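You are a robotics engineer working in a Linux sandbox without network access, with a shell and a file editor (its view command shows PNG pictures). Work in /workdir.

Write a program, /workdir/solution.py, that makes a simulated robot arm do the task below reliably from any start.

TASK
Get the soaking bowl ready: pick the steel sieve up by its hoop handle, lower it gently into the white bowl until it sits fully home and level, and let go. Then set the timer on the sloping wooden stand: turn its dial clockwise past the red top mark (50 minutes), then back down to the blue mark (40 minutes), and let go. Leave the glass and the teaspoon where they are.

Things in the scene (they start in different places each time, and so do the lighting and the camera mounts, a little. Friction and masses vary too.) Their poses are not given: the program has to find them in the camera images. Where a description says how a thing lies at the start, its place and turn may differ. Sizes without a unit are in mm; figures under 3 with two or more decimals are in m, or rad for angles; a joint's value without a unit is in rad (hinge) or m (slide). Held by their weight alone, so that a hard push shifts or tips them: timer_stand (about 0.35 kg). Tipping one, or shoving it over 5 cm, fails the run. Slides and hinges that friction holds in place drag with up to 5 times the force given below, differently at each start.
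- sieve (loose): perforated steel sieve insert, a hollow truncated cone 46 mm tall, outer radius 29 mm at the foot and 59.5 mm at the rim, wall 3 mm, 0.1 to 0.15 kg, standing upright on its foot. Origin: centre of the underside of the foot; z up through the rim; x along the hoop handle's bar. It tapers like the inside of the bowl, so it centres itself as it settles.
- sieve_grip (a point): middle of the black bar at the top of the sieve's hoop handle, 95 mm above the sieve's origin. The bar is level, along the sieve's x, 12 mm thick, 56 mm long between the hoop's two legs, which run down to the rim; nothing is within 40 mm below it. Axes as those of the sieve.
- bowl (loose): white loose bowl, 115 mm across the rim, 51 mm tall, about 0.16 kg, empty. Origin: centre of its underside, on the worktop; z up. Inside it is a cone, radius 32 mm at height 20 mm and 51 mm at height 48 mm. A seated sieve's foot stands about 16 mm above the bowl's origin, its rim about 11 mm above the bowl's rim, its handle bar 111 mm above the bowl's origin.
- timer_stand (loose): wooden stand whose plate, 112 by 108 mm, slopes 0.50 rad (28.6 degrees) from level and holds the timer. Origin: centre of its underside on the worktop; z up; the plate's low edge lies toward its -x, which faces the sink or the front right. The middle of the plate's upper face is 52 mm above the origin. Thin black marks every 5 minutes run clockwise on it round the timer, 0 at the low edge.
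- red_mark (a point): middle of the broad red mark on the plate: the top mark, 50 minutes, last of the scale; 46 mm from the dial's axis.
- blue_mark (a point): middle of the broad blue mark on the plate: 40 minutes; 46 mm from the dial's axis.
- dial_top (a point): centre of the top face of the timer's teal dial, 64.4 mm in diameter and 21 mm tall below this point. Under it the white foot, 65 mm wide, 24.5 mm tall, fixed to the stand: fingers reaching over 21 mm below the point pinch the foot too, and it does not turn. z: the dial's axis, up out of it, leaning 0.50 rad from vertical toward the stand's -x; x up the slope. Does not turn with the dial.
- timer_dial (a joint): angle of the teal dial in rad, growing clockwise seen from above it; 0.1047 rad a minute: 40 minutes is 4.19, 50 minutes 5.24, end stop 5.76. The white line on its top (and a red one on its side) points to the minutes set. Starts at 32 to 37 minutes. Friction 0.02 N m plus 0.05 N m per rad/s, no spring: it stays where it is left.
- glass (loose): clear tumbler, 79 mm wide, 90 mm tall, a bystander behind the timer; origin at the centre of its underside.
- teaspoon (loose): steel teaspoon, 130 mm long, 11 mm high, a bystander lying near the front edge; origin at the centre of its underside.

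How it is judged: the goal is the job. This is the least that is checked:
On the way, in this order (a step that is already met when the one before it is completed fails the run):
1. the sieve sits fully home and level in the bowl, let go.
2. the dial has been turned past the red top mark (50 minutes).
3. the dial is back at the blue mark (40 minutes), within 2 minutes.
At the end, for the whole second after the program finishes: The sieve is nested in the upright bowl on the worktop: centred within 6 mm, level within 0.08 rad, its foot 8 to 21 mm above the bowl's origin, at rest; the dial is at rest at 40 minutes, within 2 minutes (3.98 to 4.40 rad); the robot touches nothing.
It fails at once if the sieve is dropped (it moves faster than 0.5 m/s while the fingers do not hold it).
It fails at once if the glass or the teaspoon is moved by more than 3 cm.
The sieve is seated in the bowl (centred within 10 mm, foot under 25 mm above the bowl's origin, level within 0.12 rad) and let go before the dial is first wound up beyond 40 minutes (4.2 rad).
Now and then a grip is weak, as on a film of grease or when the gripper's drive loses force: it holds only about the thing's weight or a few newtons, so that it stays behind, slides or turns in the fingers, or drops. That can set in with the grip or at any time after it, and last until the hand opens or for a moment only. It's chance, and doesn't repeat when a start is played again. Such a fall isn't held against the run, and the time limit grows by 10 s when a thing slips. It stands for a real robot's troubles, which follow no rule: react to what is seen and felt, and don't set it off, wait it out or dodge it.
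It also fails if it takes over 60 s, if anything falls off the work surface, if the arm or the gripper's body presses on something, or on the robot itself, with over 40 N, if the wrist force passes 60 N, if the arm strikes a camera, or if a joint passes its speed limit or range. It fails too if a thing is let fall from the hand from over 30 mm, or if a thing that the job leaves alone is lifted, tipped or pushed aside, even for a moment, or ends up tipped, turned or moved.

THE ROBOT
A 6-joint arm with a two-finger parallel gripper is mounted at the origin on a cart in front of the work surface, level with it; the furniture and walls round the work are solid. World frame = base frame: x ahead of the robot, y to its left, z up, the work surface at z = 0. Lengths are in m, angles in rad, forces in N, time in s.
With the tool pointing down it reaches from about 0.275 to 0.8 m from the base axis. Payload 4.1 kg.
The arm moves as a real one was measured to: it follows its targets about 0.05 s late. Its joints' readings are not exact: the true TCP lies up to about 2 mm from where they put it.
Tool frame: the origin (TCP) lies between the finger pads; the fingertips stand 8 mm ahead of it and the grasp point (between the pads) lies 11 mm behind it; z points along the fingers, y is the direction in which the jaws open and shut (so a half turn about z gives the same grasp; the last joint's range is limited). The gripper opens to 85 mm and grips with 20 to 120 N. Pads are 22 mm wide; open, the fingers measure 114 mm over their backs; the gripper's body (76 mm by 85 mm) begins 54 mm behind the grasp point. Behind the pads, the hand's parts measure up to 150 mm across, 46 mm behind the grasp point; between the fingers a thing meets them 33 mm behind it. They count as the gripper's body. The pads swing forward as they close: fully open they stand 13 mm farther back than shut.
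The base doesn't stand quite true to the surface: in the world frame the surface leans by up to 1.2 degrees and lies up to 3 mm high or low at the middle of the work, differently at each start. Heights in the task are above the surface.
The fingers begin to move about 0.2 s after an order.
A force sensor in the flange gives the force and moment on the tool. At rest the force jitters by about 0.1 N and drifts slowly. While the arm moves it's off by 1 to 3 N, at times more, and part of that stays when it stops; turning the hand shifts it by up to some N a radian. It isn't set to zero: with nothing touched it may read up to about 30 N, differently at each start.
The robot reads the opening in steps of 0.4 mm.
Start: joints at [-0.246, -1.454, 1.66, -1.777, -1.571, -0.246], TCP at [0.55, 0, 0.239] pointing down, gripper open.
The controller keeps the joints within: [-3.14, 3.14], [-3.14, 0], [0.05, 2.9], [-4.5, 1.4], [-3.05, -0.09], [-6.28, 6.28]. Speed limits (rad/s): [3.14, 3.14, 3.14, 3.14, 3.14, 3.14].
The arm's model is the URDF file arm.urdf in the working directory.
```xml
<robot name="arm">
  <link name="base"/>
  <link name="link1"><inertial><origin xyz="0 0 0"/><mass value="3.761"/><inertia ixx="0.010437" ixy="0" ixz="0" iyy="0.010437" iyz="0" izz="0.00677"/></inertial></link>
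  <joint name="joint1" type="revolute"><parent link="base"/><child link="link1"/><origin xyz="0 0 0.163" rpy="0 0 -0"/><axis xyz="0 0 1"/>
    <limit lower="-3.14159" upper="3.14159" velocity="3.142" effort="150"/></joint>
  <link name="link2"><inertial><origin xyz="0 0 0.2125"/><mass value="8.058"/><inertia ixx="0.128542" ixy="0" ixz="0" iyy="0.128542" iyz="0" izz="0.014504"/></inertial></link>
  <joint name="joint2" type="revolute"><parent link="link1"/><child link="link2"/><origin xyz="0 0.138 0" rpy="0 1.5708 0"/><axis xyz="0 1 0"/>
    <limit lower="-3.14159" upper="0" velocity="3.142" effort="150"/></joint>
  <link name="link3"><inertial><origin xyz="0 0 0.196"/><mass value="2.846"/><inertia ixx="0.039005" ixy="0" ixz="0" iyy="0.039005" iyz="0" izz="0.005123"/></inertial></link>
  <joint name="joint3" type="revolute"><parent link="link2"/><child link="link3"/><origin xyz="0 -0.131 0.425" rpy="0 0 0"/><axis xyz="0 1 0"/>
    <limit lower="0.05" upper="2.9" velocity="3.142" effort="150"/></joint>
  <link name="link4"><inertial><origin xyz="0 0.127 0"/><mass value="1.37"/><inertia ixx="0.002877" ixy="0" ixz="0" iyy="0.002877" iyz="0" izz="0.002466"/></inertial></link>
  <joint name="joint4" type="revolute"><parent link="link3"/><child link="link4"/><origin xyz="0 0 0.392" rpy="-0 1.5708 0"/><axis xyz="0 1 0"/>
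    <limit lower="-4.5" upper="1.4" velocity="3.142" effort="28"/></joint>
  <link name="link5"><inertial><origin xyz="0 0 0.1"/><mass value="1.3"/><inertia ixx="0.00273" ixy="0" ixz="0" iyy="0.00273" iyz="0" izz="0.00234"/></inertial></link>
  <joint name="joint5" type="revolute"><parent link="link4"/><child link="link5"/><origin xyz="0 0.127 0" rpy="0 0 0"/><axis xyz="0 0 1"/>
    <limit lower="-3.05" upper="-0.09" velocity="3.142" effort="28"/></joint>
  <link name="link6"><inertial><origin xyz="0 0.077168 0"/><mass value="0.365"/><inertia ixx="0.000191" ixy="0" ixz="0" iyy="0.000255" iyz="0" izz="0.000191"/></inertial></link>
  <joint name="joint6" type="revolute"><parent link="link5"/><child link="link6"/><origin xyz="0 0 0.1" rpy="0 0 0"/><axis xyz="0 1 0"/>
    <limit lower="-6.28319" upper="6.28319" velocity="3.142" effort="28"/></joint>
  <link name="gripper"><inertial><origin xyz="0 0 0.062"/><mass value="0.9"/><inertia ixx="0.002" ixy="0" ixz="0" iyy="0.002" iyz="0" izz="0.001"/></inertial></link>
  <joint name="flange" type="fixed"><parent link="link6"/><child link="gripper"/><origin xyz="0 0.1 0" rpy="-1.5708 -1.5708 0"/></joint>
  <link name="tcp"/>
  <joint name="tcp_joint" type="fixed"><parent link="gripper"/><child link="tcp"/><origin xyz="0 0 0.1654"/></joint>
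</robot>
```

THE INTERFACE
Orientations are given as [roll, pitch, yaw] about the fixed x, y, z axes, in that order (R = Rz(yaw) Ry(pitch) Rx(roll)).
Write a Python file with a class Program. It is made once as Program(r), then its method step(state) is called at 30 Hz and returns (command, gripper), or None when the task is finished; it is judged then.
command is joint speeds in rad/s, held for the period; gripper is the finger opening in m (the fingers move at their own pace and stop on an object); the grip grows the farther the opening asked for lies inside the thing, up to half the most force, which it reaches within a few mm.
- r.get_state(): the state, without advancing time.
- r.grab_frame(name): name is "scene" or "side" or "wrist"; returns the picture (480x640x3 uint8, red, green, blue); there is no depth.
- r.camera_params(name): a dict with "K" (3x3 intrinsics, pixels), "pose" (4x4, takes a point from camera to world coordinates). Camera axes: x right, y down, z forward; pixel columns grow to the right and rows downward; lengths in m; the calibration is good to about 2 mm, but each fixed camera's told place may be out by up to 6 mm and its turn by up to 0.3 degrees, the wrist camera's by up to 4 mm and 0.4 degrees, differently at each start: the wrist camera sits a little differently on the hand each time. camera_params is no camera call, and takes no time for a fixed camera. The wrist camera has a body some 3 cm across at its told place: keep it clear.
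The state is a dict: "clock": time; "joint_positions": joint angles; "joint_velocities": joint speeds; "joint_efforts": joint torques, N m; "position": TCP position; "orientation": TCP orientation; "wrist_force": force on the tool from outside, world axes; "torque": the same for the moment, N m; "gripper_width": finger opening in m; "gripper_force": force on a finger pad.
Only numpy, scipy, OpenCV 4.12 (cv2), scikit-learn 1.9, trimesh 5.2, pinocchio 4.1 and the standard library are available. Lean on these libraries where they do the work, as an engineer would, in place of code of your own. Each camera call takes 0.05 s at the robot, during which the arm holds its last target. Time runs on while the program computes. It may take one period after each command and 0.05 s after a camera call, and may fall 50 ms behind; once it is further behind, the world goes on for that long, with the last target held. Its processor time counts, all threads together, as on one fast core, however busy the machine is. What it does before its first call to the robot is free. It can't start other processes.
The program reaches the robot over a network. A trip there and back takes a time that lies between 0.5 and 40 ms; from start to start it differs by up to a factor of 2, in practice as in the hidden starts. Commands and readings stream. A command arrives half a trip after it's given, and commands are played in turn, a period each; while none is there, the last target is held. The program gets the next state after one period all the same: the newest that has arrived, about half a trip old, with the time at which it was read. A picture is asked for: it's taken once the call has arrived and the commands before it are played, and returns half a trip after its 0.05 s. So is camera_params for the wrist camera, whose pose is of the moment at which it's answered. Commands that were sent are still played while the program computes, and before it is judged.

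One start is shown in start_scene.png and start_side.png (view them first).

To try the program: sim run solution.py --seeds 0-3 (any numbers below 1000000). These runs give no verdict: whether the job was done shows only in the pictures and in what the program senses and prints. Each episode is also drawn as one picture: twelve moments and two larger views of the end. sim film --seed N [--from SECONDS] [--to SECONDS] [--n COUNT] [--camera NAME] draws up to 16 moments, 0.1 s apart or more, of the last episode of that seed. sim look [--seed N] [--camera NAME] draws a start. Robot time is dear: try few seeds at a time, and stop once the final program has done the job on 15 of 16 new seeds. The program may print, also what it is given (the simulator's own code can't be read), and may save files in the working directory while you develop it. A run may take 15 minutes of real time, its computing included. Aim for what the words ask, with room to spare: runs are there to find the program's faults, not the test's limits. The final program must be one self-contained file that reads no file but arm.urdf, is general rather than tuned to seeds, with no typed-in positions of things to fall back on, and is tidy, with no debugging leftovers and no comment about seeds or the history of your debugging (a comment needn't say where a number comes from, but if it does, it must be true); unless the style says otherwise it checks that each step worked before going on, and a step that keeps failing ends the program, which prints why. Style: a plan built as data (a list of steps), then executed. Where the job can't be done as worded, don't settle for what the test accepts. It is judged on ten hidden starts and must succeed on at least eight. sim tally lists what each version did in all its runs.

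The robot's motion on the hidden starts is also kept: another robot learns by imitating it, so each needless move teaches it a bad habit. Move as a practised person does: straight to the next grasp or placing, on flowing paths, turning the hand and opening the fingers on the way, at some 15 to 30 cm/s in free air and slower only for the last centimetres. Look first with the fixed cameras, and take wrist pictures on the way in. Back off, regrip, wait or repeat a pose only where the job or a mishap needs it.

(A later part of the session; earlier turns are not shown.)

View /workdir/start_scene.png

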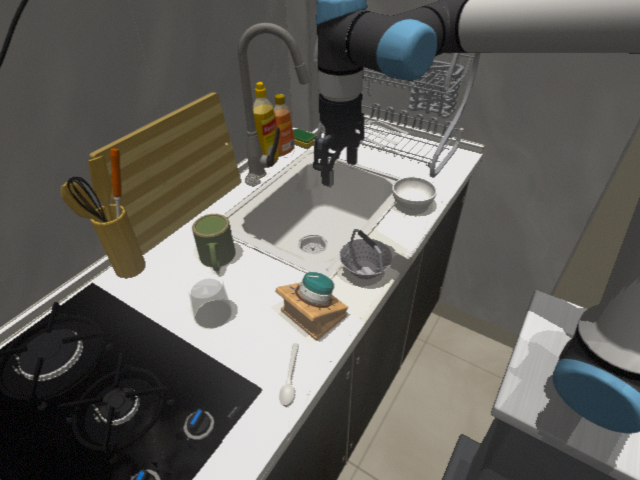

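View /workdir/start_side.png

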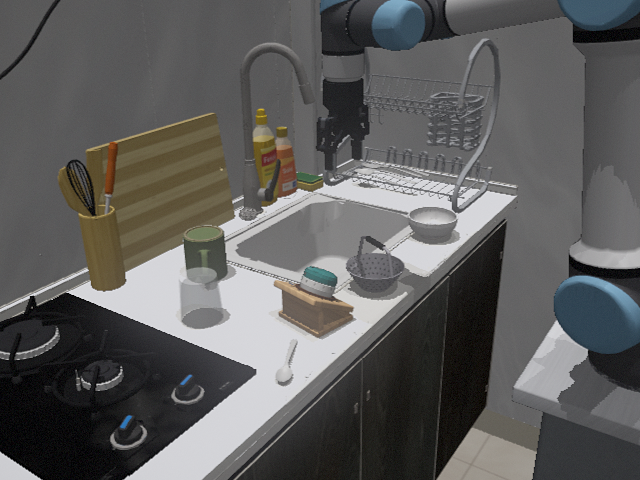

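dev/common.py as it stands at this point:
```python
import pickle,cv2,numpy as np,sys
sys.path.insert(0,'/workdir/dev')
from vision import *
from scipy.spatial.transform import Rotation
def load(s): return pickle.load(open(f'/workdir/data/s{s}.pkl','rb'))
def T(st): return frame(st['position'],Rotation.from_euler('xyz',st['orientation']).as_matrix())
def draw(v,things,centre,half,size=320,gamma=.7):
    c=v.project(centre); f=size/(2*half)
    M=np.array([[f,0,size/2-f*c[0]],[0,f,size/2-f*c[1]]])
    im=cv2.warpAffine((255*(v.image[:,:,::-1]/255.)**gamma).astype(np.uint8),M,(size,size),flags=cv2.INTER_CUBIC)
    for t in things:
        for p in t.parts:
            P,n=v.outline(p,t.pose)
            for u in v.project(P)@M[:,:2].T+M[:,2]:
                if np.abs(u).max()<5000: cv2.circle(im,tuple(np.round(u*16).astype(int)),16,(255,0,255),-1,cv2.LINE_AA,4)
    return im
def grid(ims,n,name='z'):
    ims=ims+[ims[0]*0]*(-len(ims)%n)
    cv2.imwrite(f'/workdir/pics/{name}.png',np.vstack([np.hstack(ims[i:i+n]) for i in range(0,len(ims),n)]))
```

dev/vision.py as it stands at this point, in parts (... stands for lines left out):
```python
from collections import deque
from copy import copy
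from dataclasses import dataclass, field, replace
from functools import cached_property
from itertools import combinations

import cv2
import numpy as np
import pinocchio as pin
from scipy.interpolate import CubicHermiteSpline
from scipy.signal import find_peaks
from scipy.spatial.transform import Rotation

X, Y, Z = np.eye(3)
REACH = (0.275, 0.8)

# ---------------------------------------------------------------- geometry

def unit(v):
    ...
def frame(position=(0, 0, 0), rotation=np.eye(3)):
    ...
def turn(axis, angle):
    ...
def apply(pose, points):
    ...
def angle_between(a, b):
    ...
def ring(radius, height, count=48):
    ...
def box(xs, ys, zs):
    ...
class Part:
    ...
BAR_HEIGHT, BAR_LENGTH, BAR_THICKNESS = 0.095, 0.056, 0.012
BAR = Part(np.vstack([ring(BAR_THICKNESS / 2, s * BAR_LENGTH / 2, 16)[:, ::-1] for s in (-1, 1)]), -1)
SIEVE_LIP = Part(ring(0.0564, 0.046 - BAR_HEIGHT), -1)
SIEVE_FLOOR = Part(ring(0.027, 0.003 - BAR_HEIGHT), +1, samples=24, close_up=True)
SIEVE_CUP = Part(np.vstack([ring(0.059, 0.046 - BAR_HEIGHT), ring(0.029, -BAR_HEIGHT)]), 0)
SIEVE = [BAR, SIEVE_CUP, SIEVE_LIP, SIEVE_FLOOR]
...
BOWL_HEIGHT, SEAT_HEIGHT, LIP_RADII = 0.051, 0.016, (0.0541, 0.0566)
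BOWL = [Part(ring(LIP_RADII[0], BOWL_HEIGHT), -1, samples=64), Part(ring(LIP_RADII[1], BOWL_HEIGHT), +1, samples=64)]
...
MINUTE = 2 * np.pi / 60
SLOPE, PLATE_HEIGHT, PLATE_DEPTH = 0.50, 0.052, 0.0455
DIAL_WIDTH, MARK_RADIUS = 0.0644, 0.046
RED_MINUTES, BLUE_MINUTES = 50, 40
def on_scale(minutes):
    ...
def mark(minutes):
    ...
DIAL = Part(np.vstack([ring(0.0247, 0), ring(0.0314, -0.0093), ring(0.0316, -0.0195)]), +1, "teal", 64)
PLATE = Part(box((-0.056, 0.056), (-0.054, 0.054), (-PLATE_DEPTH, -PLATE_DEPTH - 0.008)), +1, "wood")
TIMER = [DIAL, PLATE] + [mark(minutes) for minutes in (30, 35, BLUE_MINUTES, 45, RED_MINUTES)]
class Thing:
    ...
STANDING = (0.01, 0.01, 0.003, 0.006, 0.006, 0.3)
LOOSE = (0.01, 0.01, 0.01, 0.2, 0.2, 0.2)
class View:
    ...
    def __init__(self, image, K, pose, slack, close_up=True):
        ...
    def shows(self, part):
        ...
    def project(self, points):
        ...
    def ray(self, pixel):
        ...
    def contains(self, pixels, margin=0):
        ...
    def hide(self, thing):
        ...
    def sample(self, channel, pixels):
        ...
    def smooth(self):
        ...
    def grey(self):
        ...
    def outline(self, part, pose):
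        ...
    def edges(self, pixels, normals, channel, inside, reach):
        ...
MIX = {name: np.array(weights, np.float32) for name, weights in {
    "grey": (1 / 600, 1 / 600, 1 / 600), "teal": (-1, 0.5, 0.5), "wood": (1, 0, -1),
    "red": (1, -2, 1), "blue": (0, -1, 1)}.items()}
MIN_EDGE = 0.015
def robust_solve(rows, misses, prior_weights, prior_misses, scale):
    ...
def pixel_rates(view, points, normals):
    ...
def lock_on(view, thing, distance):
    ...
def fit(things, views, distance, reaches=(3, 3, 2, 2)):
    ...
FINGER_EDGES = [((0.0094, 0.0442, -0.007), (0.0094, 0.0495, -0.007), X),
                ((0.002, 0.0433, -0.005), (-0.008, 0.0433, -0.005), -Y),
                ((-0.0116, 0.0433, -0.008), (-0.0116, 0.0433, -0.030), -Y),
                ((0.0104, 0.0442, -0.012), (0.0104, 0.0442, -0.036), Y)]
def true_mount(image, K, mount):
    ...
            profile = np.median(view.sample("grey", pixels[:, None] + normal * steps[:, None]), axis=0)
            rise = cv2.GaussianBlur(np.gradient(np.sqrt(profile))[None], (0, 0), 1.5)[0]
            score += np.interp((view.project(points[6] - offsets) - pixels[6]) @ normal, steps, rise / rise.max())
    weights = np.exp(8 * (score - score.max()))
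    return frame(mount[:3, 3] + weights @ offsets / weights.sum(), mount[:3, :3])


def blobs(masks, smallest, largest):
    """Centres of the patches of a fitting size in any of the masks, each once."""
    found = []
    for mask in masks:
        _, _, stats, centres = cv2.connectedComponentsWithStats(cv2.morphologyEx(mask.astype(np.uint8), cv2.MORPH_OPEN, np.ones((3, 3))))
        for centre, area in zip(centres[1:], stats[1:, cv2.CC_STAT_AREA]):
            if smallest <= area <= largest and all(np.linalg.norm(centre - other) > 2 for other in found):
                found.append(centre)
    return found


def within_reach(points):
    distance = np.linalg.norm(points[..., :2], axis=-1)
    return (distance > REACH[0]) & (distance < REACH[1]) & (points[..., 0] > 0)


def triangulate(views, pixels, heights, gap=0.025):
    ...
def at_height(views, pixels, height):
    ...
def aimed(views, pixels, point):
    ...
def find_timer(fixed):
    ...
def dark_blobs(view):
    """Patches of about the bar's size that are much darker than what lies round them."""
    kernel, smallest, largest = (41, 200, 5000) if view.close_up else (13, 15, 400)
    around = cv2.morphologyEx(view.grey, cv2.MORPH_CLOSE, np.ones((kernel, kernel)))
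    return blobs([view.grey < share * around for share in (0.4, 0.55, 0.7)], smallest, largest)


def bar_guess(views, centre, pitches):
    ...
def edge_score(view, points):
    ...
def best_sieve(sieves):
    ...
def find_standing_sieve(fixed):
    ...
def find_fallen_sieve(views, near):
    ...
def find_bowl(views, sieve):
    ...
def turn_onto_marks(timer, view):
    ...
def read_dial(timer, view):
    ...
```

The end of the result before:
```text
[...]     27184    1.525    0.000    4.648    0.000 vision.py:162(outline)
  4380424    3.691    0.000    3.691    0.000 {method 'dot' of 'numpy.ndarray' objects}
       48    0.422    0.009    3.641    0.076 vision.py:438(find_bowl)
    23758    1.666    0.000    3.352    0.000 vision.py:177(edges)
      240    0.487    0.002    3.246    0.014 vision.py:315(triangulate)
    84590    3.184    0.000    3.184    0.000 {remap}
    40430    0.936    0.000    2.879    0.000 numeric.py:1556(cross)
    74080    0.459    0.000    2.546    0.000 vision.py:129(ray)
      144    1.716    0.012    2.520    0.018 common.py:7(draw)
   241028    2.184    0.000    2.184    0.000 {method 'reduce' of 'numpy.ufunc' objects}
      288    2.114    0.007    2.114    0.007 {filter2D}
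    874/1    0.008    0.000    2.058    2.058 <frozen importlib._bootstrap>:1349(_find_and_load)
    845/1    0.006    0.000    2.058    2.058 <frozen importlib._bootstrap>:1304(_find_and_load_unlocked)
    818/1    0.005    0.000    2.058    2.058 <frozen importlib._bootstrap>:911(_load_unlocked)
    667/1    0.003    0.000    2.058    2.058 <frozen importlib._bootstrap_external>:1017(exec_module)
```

```bash
cd /workdir/dev; python - <<'E'
s=open('vision.py').read()
a=s.index('def blobs(');b=s.index('def within_reach')
s=s[:a]+'''def blobs(masks, smallest, largest):
    """Centres of the patches of a fitting size in any of the masks, each once."""
    found = np.zeros((0, 2))
    for mask in masks:
        _, _, stats, centres = cv2.connectedComponentsWithStats(cv2.morphologyEx(mask.astype(np.uint8), cv2.MORPH_OPEN, np.ones((3, 3))))
        area = stats[:, cv2.CC_STAT_AREA]
        centres = centres[(area >= smallest) & (area <= largest)]
        found = np.vstack([found, centres[np.all(cdist(centres, found) > 2, axis=1)]])
    return list(found)


'''+s[b:]
s=s.replace("from scipy.spatial.transform","from scipy.spatial.distance import cdist\nfrom scipy.spatial.transform")
s=s.replace("view.grey < share * around for share in (0.4, 0.55, 0.7)","view.grey < share * around - 0.04 for share in (0.5, 0.65, 0.8)")
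open('vision.py','w').write(s)
E
cat > v4.py <<'E'
from common import *
import vision
np.set_printoptions(precision=2,suppress=True,linewidth=220)
ims=[]
for s in map(int,sys.argv[1:]):
    d=load(s)
    m=true_mount(d['wrist'][0],d['wrist'][1]['K'],np.linalg.inv(T(d['state']))@d['wrist'][1]['pose'])
    V=[View(d[n][0],d[n][1]['K'],d[n][1]['pose'],2.5,False) for n in('scene','side')]+[View(d['wrist'][0],d['wrist'][1]['K'],T(d['state'])@m,.3)]
    tm=find_timer(V[:2]); sv=find_standing_sieve(V[:2])
    fit([tm,sv],V,.025); turn_onto_marks(tm,V[2]); b=find_bowl(V,sv); fit([tm,sv,b],V,.018)
    for v in V: v.slack=.3
    print(s,[(len(B),np.linalg.norm(np.array(B)-v.project(sv.pose[:3,3]),axis=1).min().round(1)) for v in V for B in [dark_blobs(v)]])
    def f2(th,*a):
        p=th[0].pose.copy(); fit(th,*a); t=th[0]
        print('   ',len(t.parts),(p-sv.pose)[:3,3]*1e3,p[:3,0],'->',(t.pose-sv.pose)[:3,3]*1e3,t.pose[:3,0],t.pose[:3,2],np.array(t.support))
    vision.fit=f2; f=find_fallen_sieve(V,sv.pose[:3,3]); vision.fit=fit; print('  true',sv.pose[:3,0])
    ims+=[draw(V[2],[tm],tm.pose[:3,3],90)]
grid(ims,4)
E
python v4.py 3 10 11 14 23 44 4 5
```

View /workdir/pics/z.png

```text
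3 [(124, np.float64(0.1)), (144, np.float64(0.7)), (40, np.float64(4.4))]
    1 [-0.58  2.72  1.69] [ 0.32 -0.76 -0.56] -> [2.45 1.33 5.09] [ 0.39 -0.67 -0.63] [ 0.28 -0.57  0.77] [0.72]
    4 [2.45 1.33 5.09] [ 0.39 -0.67 -0.63] -> [-0.1   0.67  1.29] [ 0.37 -0.67 -0.65] [-0.92 -0.34 -0.18] [0.68 0.1  0.12 0.33]
    4 [2.45 1.33 5.09] [ 0.39 -0.67 -0.63] -> [5.4  2.3  9.93] [ 0.4  -0.67 -0.62] [-0.88 -0.46 -0.07] [0.69 0.15 0.16 0.08]
    4 [2.45 1.33 5.09] [ 0.39 -0.67 -0.63] -> [ 5.12  2.59 10.42] [ 0.36 -0.65 -0.66] [-0.43 -0.75  0.5 ] [0.69 0.22 0.17 0.04]
    1 [  5.63 -16.22 -13.35] [ 0.32 -0.76 -0.56] -> [ 10.06 -12.75  -9.09] [ 0.44 -0.67 -0.59] [ 0.22 -0.56  0.8 ] [0.58]
    4 [ 10.06 -12.75  -9.09] [ 0.44 -0.67 -0.59] -> [  8.5  -13.14 -11.03] [ 0.42 -0.68 -0.6 ] [-0.9  -0.4  -0.18] [0.53 0.08 0.11 0.12]
    4 [ 10.06 -12.75  -9.09] [ 0.44 -0.67 -0.59] -> [  9.86 -12.95  -9.43] [ 0.44 -0.67 -0.6 ] [ 0.21 -0.57  0.8 ] [0.59 0.35 0.33 0.04]
    4 [ 10.06 -12.75  -9.09] [ 0.44 -0.67 -0.59] -> [ 10.29 -12.18  -7.84] [ 0.43 -0.67 -0.61] [ 0.54 -0.35  0.77] [0.57 0.28 0.22 0.25]
    1 [-2.75  5.92  5.15] [ 0.28 -0.67 -0.68] -> [2.07 1.19 4.56] [ 0.38 -0.67 -0.64] [ 0.3  -0.57  0.77] [0.71]
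    4 [2.07 1.19 4.56] [ 0.38 -0.67 -0.64] -> [0.49 0.49 1.86] [ 0.39 -0.67 -0.64] [-0.92 -0.35 -0.19] [0.7  0.11 0.09 0.25]
    4 [2.07 1.19 4.56] [ 0.38 -0.67 -0.64] -> [ 4.95  2.54 10.25] [ 0.36 -0.66 -0.66] [-0.43 -0.74  0.51] [0.76 0.22 0.17 0.04]
    4 [2.07 1.19 4.56] [ 0.38 -0.67 -0.64] -> [5.02 1.93 9.21] [ 0.41 -0.67 -0.61] [-0.88 -0.47 -0.07] [0.65 0.15 0.15 0.12]
    1 [-1.44  3.14  2.6 ] [ 0.28 -0.67 -0.68] -> [ 2.33 -0.85  1.68] [ 0.3  -0.65 -0.7 ] [ 0.29 -0.63  0.72] [0.68]
    4 [ 2.33 -0.85  1.68] [ 0.3  -0.65 -0.7 ] -> [2.47 1.28 5.36] [ 0.37 -0.67 -0.65] [ 0.83  0.54 -0.08] [0.73 0.18 0.12 0.12]
    4 [ 2.33 -0.85  1.68] [ 0.3  -0.65 -0.7 ] -> [0.85 3.   6.04] [ 0.21 -0.62 -0.76] [-0.98 -0.19 -0.11] [0.65 0.11 0.1  0.25]
    4 [ 2.33 -0.85  1.68] [ 0.3  -0.65 -0.7 ] -> [5.12 1.06 7.81] [ 0.31 -0.65 -0.69] [-0.92 -0.39 -0.05] [0.63 0.18 0.13 0.25]
    1 [-6.91  3.97 -2.45] [ 0.15 -0.72 -0.68] -> [-7.97  5.5   0.33] [ 0.13 -0.6  -0.79] [ 0.14 -0.78  0.61] [0.52]
    4 [-7.97  5.5   0.33] [ 0.13 -0.6  -0.79] -> [-7.43  2.5  -3.61] [ 0.11 -0.58 -0.81] [-0.99 -0.12 -0.04] [0.55 0.18 0.17 0.54]
    4 [-7.97  5.5   0.33] [ 0.13 -0.6  -0.79] -> [-7.34  1.21 -5.65] [ 0.16 -0.6  -0.78] [-0.96  0.09 -0.27] [0.65 0.25 0.17 0.17]
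    4 [-7.97  5.5   0.33] [ 0.13 -0.6  -0.79] -> [-7.2   7.16  3.95] [ 0.19 -0.62 -0.76] [ 0.3  -0.7   0.64] [0.52 0.33 0.24 0.12]
    1 [-2.79  6.1   3.84] [ 0.15 -0.72 -0.68] -> [1.01 3.3  6.78] [ 0.19 -0.62 -0.76] [ 0.1  -0.76  0.64] [0.63]
    4 [1.01 3.3  6.78] [ 0.19 -0.62 -0.76] -> [ 4.28  3.67 11.1 ] [ 0.23 -0.63 -0.74] [ 0.88  0.46 -0.12] [0.63 0.26 0.12 0.17]
    4 [1.01 3.3  6.78] [ 0.19 -0.62 -0.76] -> [ 4.57  4.96 13.97] [ 0.17 -0.59 -0.79] [-0.47 -0.76  0.46] [0.57 0.23 0.21 0.04]
    4 [1.01 3.3  6.78] [ 0.19 -0.62 -0.76] -> [2.34 3.9  9.2 ] [ 0.18 -0.61 -0.77] [ 0.85 -0.3   0.43] [0.6  0.31 0.19 0.04]
    1 [-1.07  3.47  2.31] [ 0.07 -0.73 -0.68] -> [ 2.26 -3.28 -3.07] [ 0.17 -0.68 -0.72] [ 0.07 -0.72  0.69] [0.47]
    1 [-5.16  1.27 -4.03] [ 0.15 -0.72 -0.68] -> [-4.35  0.61 -3.51] [ 0.25 -0.63 -0.73] [ 0.15 -0.72  0.68] [0.69]
    4 [-4.35  0.61 -3.51] [ 0.25 -0.63 -0.73] -> [-2.72  1.53 -0.68] [ 0.24 -0.63 -0.74] [ 0.86  0.49 -0.14] [0.68 0.28 0.11 0.12]
    4 [-4.35  0.61 -3.51] [ 0.25 -0.63 -0.73] -> [-8.63 -0.15 -9.51] [ 0.21 -0.62 -0.75] [-0.95  0.05 -0.31] [0.68 0.24 0.11 0.17]
    4 [-4.35  0.61 -3.51] [ 0.25 -0.63 -0.73] -> [-0.76  1.8   2.26] [ 0.25 -0.64 -0.73] [-0.57 -0.71  0.43] [0.65 0.25 0.2  0.04]
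  true [ 0.82 -0.57 -0.  ]
10 [(97, np.float64(1.1)), (80, np.float64(0.8)), (31, np.float64(87.0))]
    1 [-4.02  5.22  4.  ] [ 0.95  0.03 -0.3 ] -> [-2.29  4.51  3.52] [ 0.96  0.04 -0.29] [0.29 0.02 0.96] [0.98]
    4 [-2.29  4.51  3.52] [ 0.96  0.04 -0.29] -> [-1.31  2.09  2.32] [ 0.96  0.08 -0.27] [ 0.15 -0.95  0.28] [0.98 0.43 0.23 0.17]
    4 [-2.29  4.51  3.52] [ 0.96  0.04 -0.29] -> [-2.85  1.51  2.44] [ 0.96  0.11 -0.25] [ 0.21 -0.88  0.42] [0.96 0.47 0.22 0.08]
    4 [-2.29  4.51  3.52] [ 0.96  0.04 -0.29] -> [4.92 3.13 1.17] [ 0.97  0.14 -0.22] [0.2  0.1  0.97] [0.8  0.5  0.27 0.21]
    1 [-53.74 170.86  27.87] [0.82 0.48 0.3 ] -> [-53.05 170.22  29.67] [0.83 0.5  0.23] [-0.2  -0.12  0.97] [0.37]
    1 [-15.35 197.59  75.81] [0.54 0.31 0.78] -> [-19.72 191.37  69.91] [0.5  0.32 0.81] [-0.7  -0.39  0.59] [0.35]
    1 [-30.16 217.42  47.92] [ 0.57  0.26 -0.78] -> [-31.34 209.51  44.77] [ 0.54  0.31 -0.79] [0.71 0.33 0.62] [0.45]
    1 [211.64  41.23  23.86] [ 0.37 -0.88 -0.3 ] -> [208.96  43.14  23.51] [ 0.28 -0.94 -0.21] [ 0.09 -0.2   0.98] [0.7]
    4 [208.96  43.14  23.51] [ 0.28 -0.94 -0.21] -> [209.57  41.82  18.65] [ 0.28 -0.9  -0.34] [ 0.   -0.35  0.93] [0.5  0.22 0.39 0.13]
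    4 [208.96  43.14  23.51] [ 0.28 -0.94 -0.21] -> [208.61  40.5   24.44] [ 0.27 -0.94 -0.21] [-0.96 -0.25 -0.1 ] [0.78 0.41 0.41 0.  ]
    4 [208.96  43.14  23.51] [ 0.28 -0.94 -0.21] -> [208.03  44.15  24.46] [ 0.27 -0.94 -0.21] [-0.92 -0.19 -0.33] [0.78 0.31 0.26 0.  ]
    1 [ 33.43  79.62 -13.59] [ 0.4  -0.72 -0.56] -> [ 28.33  68.64 -29.6 ] [ 0.3  -0.75 -0.59] [ 0.28 -0.52  0.81] [0.34]
    1 [-56.04 123.76  55.7 ] [ 0.94  0.32 -0.15] -> [-57.88 123.61  53.21] [ 0.93  0.35 -0.13] [0.13 0.03 0.99] [0.37]
    1 [ 87.27 182.33  67.62] [0.04 0.95 0.3 ] -> [ 81.37 174.56  66.75] [0.03 0.97 0.24] [ 0.02 -0.24  0.97] [0.36]
  true [ 0.81  0.58 -0.  ]
11 [(102, np.float64(1.5)), (125, np.float64(1.3)), (39, np.float64(0.7))]
    1 [ 7.07 -7.52 -5.56] [0.18 0.71 0.68] -> [  7.11 -11.52  -4.7 ] [0.   0.78 0.62] [-0.15 -0.61  0.78] [0.71]
    4 [  7.11 -11.52  -4.7 ] [0.   0.78 0.62] -> [  7.23 -11.42  -4.52] [0.01 0.78 0.63] [ 0.3  -0.6   0.74] [0.73 0.48 0.38 0.17]
    4 [  7.11 -11.52  -4.7 ] [0.   0.78 0.62] -> [  9.02 -11.34  -3.43] [-0.04  0.79  0.61] [ 1.    0.09 -0.05] [0.76 0.36 0.17 0.05]
    4 [  7.11 -11.52  -4.7 ] [0.   0.78 0.62] -> [  7.45 -10.97  -4.02] [0.02 0.78 0.63] [-0.89 -0.27  0.37] [0.73 0.24 0.18 0.08]
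    1 [2.3  2.67 3.69] [ 0.15 -0.72 -0.68] -> [1.51 0.63 1.4 ] [ 0.2  -0.83 -0.52] [ 0.07 -0.52  0.85] [0.74]
    4 [1.51 0.63 1.4 ] [ 0.2  -0.83 -0.52] -> [1.45 2.96 3.16] [ 0.17 -0.83 -0.54] [ 0.26 -0.49  0.83] [0.73 0.42 0.33 0.04]
    4 [1.51 0.63 1.4 ] [ 0.2  -0.83 -0.52] -> [3.52 4.09 5.37] [ 0.19 -0.83 -0.53] [-0.31 -0.56  0.77] [0.71 0.38 0.28 0.  ]
    4 [1.51 0.63 1.4 ] [ 0.2  -0.83 -0.52] -> [ 2.22 -0.69  0.91] [ 0.16 -0.82 -0.54] [ 0.94  0.3  -0.17] [0.75 0.33 0.18 0.17]
    1 [ 3.97 -2.91  0.31] [ 0.35 -0.83 -0.43] -> [ 0.83 -7.72 -5.58] [ 0.47 -0.81 -0.34] [ 0.17 -0.3   0.94] [0.89]
    4 [ 0.83 -7.72 -5.58] [ 0.47 -0.81 -0.34] -> [ 3.2  -9.56 -5.43] [ 0.56 -0.79 -0.26] [-0.76 -0.61  0.23] [0.88 0.3  0.2  0.12]
    4 [ 0.83 -7.72 -5.58] [ 0.47 -0.81 -0.34] -> [ 0.1  -3.41 -2.59] [ 0.45 -0.82 -0.36] [0.88 0.47 0.02] [0.8  0.25 0.23 0.  ]
    4 [ 0.83 -7.72 -5.58] [ 0.47 -0.81 -0.34] -> [ 0.6  -8.32 -6.2 ] [ 0.48 -0.81 -0.34] [ 0.53 -0.03  0.85] [0.88 0.28 0.27 0.17]
    1 [ 7.4  -6.   -3.45] [ 0.08 -0.82 -0.56] -> [ 6.26 -9.85 -3.85] [ 0.17 -0.82 -0.55] [ 0.01 -0.55  0.83] [0.83]
    4 [ 6.26 -9.85 -3.85] [ 0.17 -0.82 -0.55] -> [ 4.15 -4.56 -1.08] [ 0.12 -0.81 -0.57] [-0.28 -0.58  0.77] [0.78 0.35 0.19 0.08]
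    4 [ 6.26 -9.85 -3.85] [ 0.17 -0.82 -0.55] -> [  6.19 -10.62  -4.49] [ 0.2  -0.82 -0.53] [ 0.91  0.35 -0.2 ] [0.84 0.27 0.14 0.  ]
    4 [ 6.26 -9.85 -3.85] [ 0.17 -0.82 -0.55] -> [ 3.51 -7.07 -3.38] [ 0.09 -0.81 -0.58] [-1.   -0.08 -0.05] [0.75 0.25 0.25 0.  ]
    1 [1.74 1.77 2.25] [ 0.09 -0.9  -0.43] -> [5.45 3.3  1.7 ] [-0.01 -0.87 -0.49] [ 0.04 -0.49  0.87] [0.42]
    1 [-30.57 -50.93 -61.91] [ 0.   -0.73 -0.68] -> [-24.86 -50.69 -57.55] [-0.01 -0.77 -0.64] [ 0.   -0.64  0.77] [0.51]
    4 [-24.86 -50.69 -57.55] [-0.01 -0.77 -0.64] -> [-25.06 -50.06 -57.16] [-0.03 -0.76 -0.65] [ 0.31 -0.62  0.72] [0.48 0.29 0.18 0.12]
    4 [-24.86 -50.69 -57.55] [-0.01 -0.77 -0.64] -> [-21.67 -43.26 -49.27] [-0.03 -0.74 -0.67] [ 0.94 -0.25  0.23] [0.5  0.22 0.08 0.  ]
    4 [-24.86 -50.69 -57.55] [-0.01 -0.77 -0.64] -> [-20.85 -42.72 -47.98] [ 0.02 -0.76 -0.65] [ 0.78 -0.39  0.48] [0.44 0.3  0.2  0.21]
    1 [-28.72 -48.26 -57.72] [ 0.   -0.73 -0.68] -> [-24.6  -50.83 -57.39] [-0.01 -0.77 -0.64] [ 0.01 -0.64  0.77] [0.51]
    4 [-24.6  -50.83 -57.39] [-0.01 -0.77 -0.64] -> [-25.13 -50.06 -57.43] [-0.04 -0.76 -0.65] [ 0.31 -0.62  0.72] [0.51 0.32 0.17 0.25]
    4 [-24.6  -50.83 -57.39] [-0.01 -0.77 -0.64] -> [-18.68 -50.59 -52.89] [-0.03 -0.75 -0.66] [ 0.96 -0.2   0.19] [0.46 0.26 0.08 0.  ]
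    4 [-24.6  -50.83 -57.39] [-0.01 -0.77 -0.64] -> [-18.74 -43.43 -47.38] [-0.   -0.76 -0.65] [ 0.87 -0.32  0.37] [0.43 0.28 0.18 0.25]
    1 [-31.54 -52.73 -62.32] [ 0.24 -0.79 -0.56] -> [-27.36 -54.88 -62.34] [ 0.21 -0.83 -0.52] [ 0.16 -0.5   0.85] [0.43]
  true [ 0.78 -0.63 -0.  ]
14 [(91, np.float64(1.1)), (142, np.float64(0.5)), (30, np.float64(53.8))]
    1 [0.54 2.29 1.34] [ 0.76 -0.49 -0.43] -> [ 0.95 -2.31 -1.28] [ 0.85 -0.4  -0.34] [ 0.28 -0.19  0.94] [0.44]
    1 [ 5.84 -2.32 -1.9 ] [ 0.76 -0.49 -0.43] -> [ 6.81 -4.78 -3.01] [ 0.88 -0.37 -0.3 ] [ 0.25 -0.16  0.95] [0.41]
    1 [-65.04 193.73  22.15] [ 0.8  -0.41  0.43] -> [-64.26 196.47  26.06] [ 0.82 -0.49  0.29] [-0.23  0.18  0.96] [0.35]
    1 [-61.91 193.27  24.31] [ 0.8  -0.41  0.43] -> [-62.8  195.09  25.93] [ 0.8  -0.45  0.38] [-0.31  0.22  0.92] [0.32]
    1 [-26.75 143.85  65.69] [ 0.44 -0.23  0.87] -> [-25.36 139.07  60.88] [ 0.3  -0.23  0.92] [-0.81  0.45  0.38] [0.21]
    1 [-42.29 188.35 -95.5 ] [0.24 0.97 0.  ] -> [-42.67 188.55 -92.41] [0.21 0.98 0.05] [-0.17 -0.01  0.99] [0.82]
    4 [-42.67 188.55 -92.41] [0.21 0.98 0.05] -> [-42.35 190.34 -92.16] [0.19 0.98 0.01] [ 0.88 -0.18  0.44] [0.77 0.25 0.28 0.08]
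    4 [-42.67 188.55 -92.41] [0.21 0.98 0.05] -> [-43.2  186.13 -92.49] [0.22 0.97 0.04] [-0.58  0.1   0.81] [0.77 0.17 0.05 0.  ]
    4 [-42.67 188.55 -92.41] [0.21 0.98 0.05] -> [-43.34 186.59 -92.55] [0.23 0.97 0.06] [-0.96  0.24 -0.12] [0.82 0.13 0.01 0.  ]
    1 [-20.09 -30.85  35.63] [0.43 0.25 0.87] -> [-19.07 -27.73  37.7 ] [0.35 0.22 0.91] [-0.78 -0.48  0.41] [0.25]
    1 [-73.12 -88.18  15.24] [0.78 0.45 0.43] -> [-74.91 -88.06  16.22] [0.74 0.56 0.38] [-0.33 -0.2   0.92] [0.27]
  true [0.92 0.39 0.  ]
23 [(112, np.float64(3.1)), (166, np.float64(0.2)), (36, np.float64(12.3))]
    1 [-4.49  9.94  4.53] [ 0.27 -0.86 -0.43] -> [-10.15  10.74   3.9 ] [ 0.27 -0.8  -0.54] [ 0.23 -0.49  0.84] [0.58]
    4 [-10.15  10.74   3.9 ] [ 0.27 -0.8  -0.54] -> [-9.83 11.13  4.34] [ 0.29 -0.8  -0.53] [0.96 0.21 0.21] [0.6  0.38 0.24 0.08]
    4 [-10.15  10.74   3.9 ] [ 0.27 -0.8  -0.54] -> [-11.28  12.85   5.17] [ 0.19 -0.79 -0.58] [-0.89 -0.38  0.23] [0.6  0.23 0.15 0.12]
    4 [-10.15  10.74   3.9 ] [ 0.27 -0.8  -0.54] -> [-7.56 13.61  7.57] [ 0.31 -0.8  -0.52] [ 0.93  0.37 -0.03] [0.63 0.34 0.19 0.08]
    1 [-12.4   22.48  10.57] [ 0.62 -0.73 -0.3 ] -> [-12.98  18.02   8.88] [ 0.67 -0.69 -0.27] [ 0.09 -0.28  0.96] [0.68]
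    4 [-12.98  18.02   8.88] [ 0.67 -0.69 -0.27] -> [-13.5   15.13   6.19] [ 0.64 -0.71 -0.3 ] [ 0.42 -0.    0.91] [0.63 0.35 0.21 0.08]
    4 [-12.98  18.02   8.88] [ 0.67 -0.69 -0.27] -> [-14.83  15.44   5.48] [ 0.64 -0.71 -0.28] [0.77 0.6  0.23] [0.68 0.31 0.25 0.  ]
    4 [-12.98  18.02   8.88] [ 0.67 -0.69 -0.27] -> [-13.84  16.41   7.02] [ 0.67 -0.69 -0.27] [-0.73 -0.67 -0.1 ] [0.68 0.26 0.18 0.17]
    1 [-8.04  4.11 -0.95] [ 0.16 -0.81 -0.56] -> [-9.67  2.17 -3.19] [ 0.15 -0.79 -0.6 ] [ 0.16 -0.57  0.8 ] [0.78]
    4 [-9.67  2.17 -3.19] [ 0.15 -0.79 -0.6 ] -> [-10.38   1.29  -4.17] [ 0.15 -0.79 -0.6 ] [0.99 0.07 0.16] [0.75 0.29 0.3  0.04]
    4 [-9.67  2.17 -3.19] [ 0.15 -0.79 -0.6 ] -> [-11.64   1.62  -4.54] [ 0.11 -0.78 -0.61] [-0.98 -0.2   0.08] [0.77 0.36 0.32 0.12]
    4 [-9.67  2.17 -3.19] [ 0.15 -0.79 -0.6 ] -> [-10.21   2.74  -2.94] [ 0.1  -0.78 -0.61] [-0.99 -0.09 -0.06] [0.75 0.38 0.35 0.  ]
    1 [-35.52 -41.51 -58.44] [ 0.27 -0.86 -0.43] -> [-33.75 -39.91 -51.16] [ 0.41 -0.78 -0.47] [ 0.16 -0.45  0.88] [0.56]
    4 [-33.75 -39.91 -51.16] [ 0.41 -0.78 -0.47] -> [-34.15 -41.2  -52.02] [ 0.41 -0.77 -0.49] [ 0.38 -0.34  0.86] [0.54 0.28 0.3  0.08]
    4 [-33.75 -39.91 -51.16] [ 0.41 -0.78 -0.47] -> [-32.12 -38.92 -48.48] [ 0.43 -0.76 -0.49] [ 0.5  -0.25  0.83] [0.52 0.31 0.25 0.25]
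    4 [-33.75 -39.91 -51.16] [ 0.41 -0.78 -0.47] -> [-38.7  -45.49 -58.05] [ 0.38 -0.78 -0.5 ] [0.85 0.09 0.51] [0.49 0.29 0.18 0.21]
    1 [-34.61 -41.51 -58.7 ] [ 0.35 -0.83 -0.43] -> [-32.51 -39.85 -50.2 ] [ 0.49 -0.75 -0.43] [ 0.14 -0.42  0.9 ] [0.59]
    4 [-32.51 -39.85 -50.2 ] [ 0.49 -0.75 -0.43] -> [-33.04 -41.04 -50.79] [ 0.47 -0.75 -0.47] [ 0.47 -0.24  0.85] [0.53 0.24 0.18 0.17]
    4 [-32.51 -39.85 -50.2 ] [ 0.49 -0.75 -0.43] -> [-28.28 -34.52 -43.49] [ 0.5  -0.75 -0.43] [0.79 0.2  0.58] [0.61 0.3  0.11 0.08]
    4 [-32.51 -39.85 -50.2 ] [ 0.49 -0.75 -0.43] -> [-32.38 -39.57 -49.76] [ 0.48 -0.76 -0.44] [0.7  0.03 0.71] [0.57 0.28 0.11 0.21]
    1 [-83.12  86.58  -8.68] [0.54 0.31 0.78] -> [-78.79  87.11   0.22] [0.56 0.33 0.75] [-0.67 -0.35  0.66] [0.38]
    1 [-62.92 101.8   12.76] [0.54 0.31 0.78] -> [-70.19  93.52   9.34] [0.54 0.33 0.77] [-0.67 -0.39  0.63] [0.36]
    1 [-5.02 18.53  3.87] [0.46 0.77 0.43] -> [-1.58 27.45 12.21] [0.47 0.75 0.46] [-0.25 -0.39  0.89] [0.43]
  true [ 0.87 -0.5   0.  ]
44 [(100, np.float64(0.3)), (91, np.float64(0.1)), (36, np.float64(1.1))]
    1 [-0.45  0.84 -0.02] [0.62 0.55 0.56] -> [-0.28  8.73  4.72] [0.62 0.56 0.55] [-0.37 -0.4   0.84] [0.52]
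    4 [-0.28  8.73  4.72] [0.62 0.56 0.55] -> [0.52 6.72 3.98] [0.71 0.54 0.45] [ 0.36 -0.83  0.43] [0.51 0.33 0.34 0.04]
    4 [-0.28  8.73  4.72] [0.62 0.56 0.55] -> [ 0.75 10.43  6.8 ] [0.61 0.56 0.56] [ 0.5  -0.82  0.28] [0.45 0.27 0.15 0.12]
    4 [-0.28  8.73  4.72] [0.62 0.56 0.55] -> [1.11 9.79 5.45] [0.65 0.56 0.52] [-0.69  0.14  0.71] [0.55 0.33 0.21 0.25]
    1 [-0.31  1.08  0.56] [0.56 0.61 0.56] -> [-1.47  6.67  2.68] [0.53 0.63 0.57] [-0.37 -0.44  0.82] [0.5]
    4 [-1.47  6.67  2.68] [0.53 0.63 0.57] -> [-4.66  4.53 -0.08] [0.58 0.61 0.54] [ 0.32 -0.78  0.53] [0.51 0.38 0.2  0.  ]
    4 [-1.47  6.67  2.68] [0.53 0.63 0.57] -> [-1.18  6.95  2.37] [0.52 0.63 0.58] [ 0.53 -0.77  0.35] [0.53 0.25 0.18 0.08]
    4 [-1.47  6.67  2.68] [0.53 0.63 0.57] -> [1.39 9.15 5.52] [0.49 0.64 0.59] [ 0.73 -0.67  0.14] [0.48 0.32 0.19 0.12]
    1 [-1.18  3.19  1.35] [ 0.83 -0.53 -0.15] -> [-0.81 -0.96 -1.1 ] [ 0.93 -0.37 -0.07] [ 0.05 -0.07  1.  ] [0.97]
    4 [-0.81 -0.96 -1.1 ] [ 0.93 -0.37 -0.07] -> [0.28 0.07 0.01] [ 0.95 -0.3  -0.01] [0.01 0.01 1.  ] [0.96 0.8  0.66 0.75]
  true [ 0.96 -0.3  -0.  ]
4 [(107, np.float64(0.6)), (110, np.float64(1.2)), (27, np.float64(74.8))]
    1 [0.83 2.17 2.27] [ 0.46 -0.84 -0.3 ] -> [ 1.4  -0.13  1.01] [ 0.68 -0.71 -0.19] [ 0.09 -0.18  0.98] [0.97]
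    4 [ 1.4  -0.13  1.01] [ 0.68 -0.71 -0.19] -> [0.27 2.32 3.5 ] [ 0.73 -0.66 -0.18] [-0.26 -0.52  0.82] [0.89 0.39 0.26 0.21]
    4 [ 1.4  -0.13  1.01] [ 0.68 -0.71 -0.19] -> [1.16 2.64 2.02] [ 0.73 -0.66 -0.15] [-0.42 -0.62  0.66] [1.   0.39 0.33 0.17]
    4 [ 1.4  -0.13  1.01] [ 0.68 -0.71 -0.19] -> [0.99 0.25 0.09] [ 0.82 -0.57 -0.02] [0.02 0.   1.  ] [0.95 0.89 0.65 0.5 ]
  true [ 0.84 -0.54 -0.  ]
5 [(145, np.float64(2.9)), (169, np.float64(1.7)), (39, np.float64(1.7))]
    1 [ 7.9  -8.97 -2.87] [ 0.71 -0.69 -0.15] -> [ 0.36 -0.61 -0.45] [ 0.67 -0.74 -0.06] [ 0.04 -0.04  1.  ] [0.93]
    4 [ 0.36 -0.61 -0.45] [ 0.67 -0.74 -0.06] -> [ 0.47 -0.52 -0.04] [ 0.68 -0.73 -0.02] [ 0.01 -0.02  1.  ] [0.95 0.88 0.65 0.79]
  true [ 0.68 -0.73 -0.01]
```

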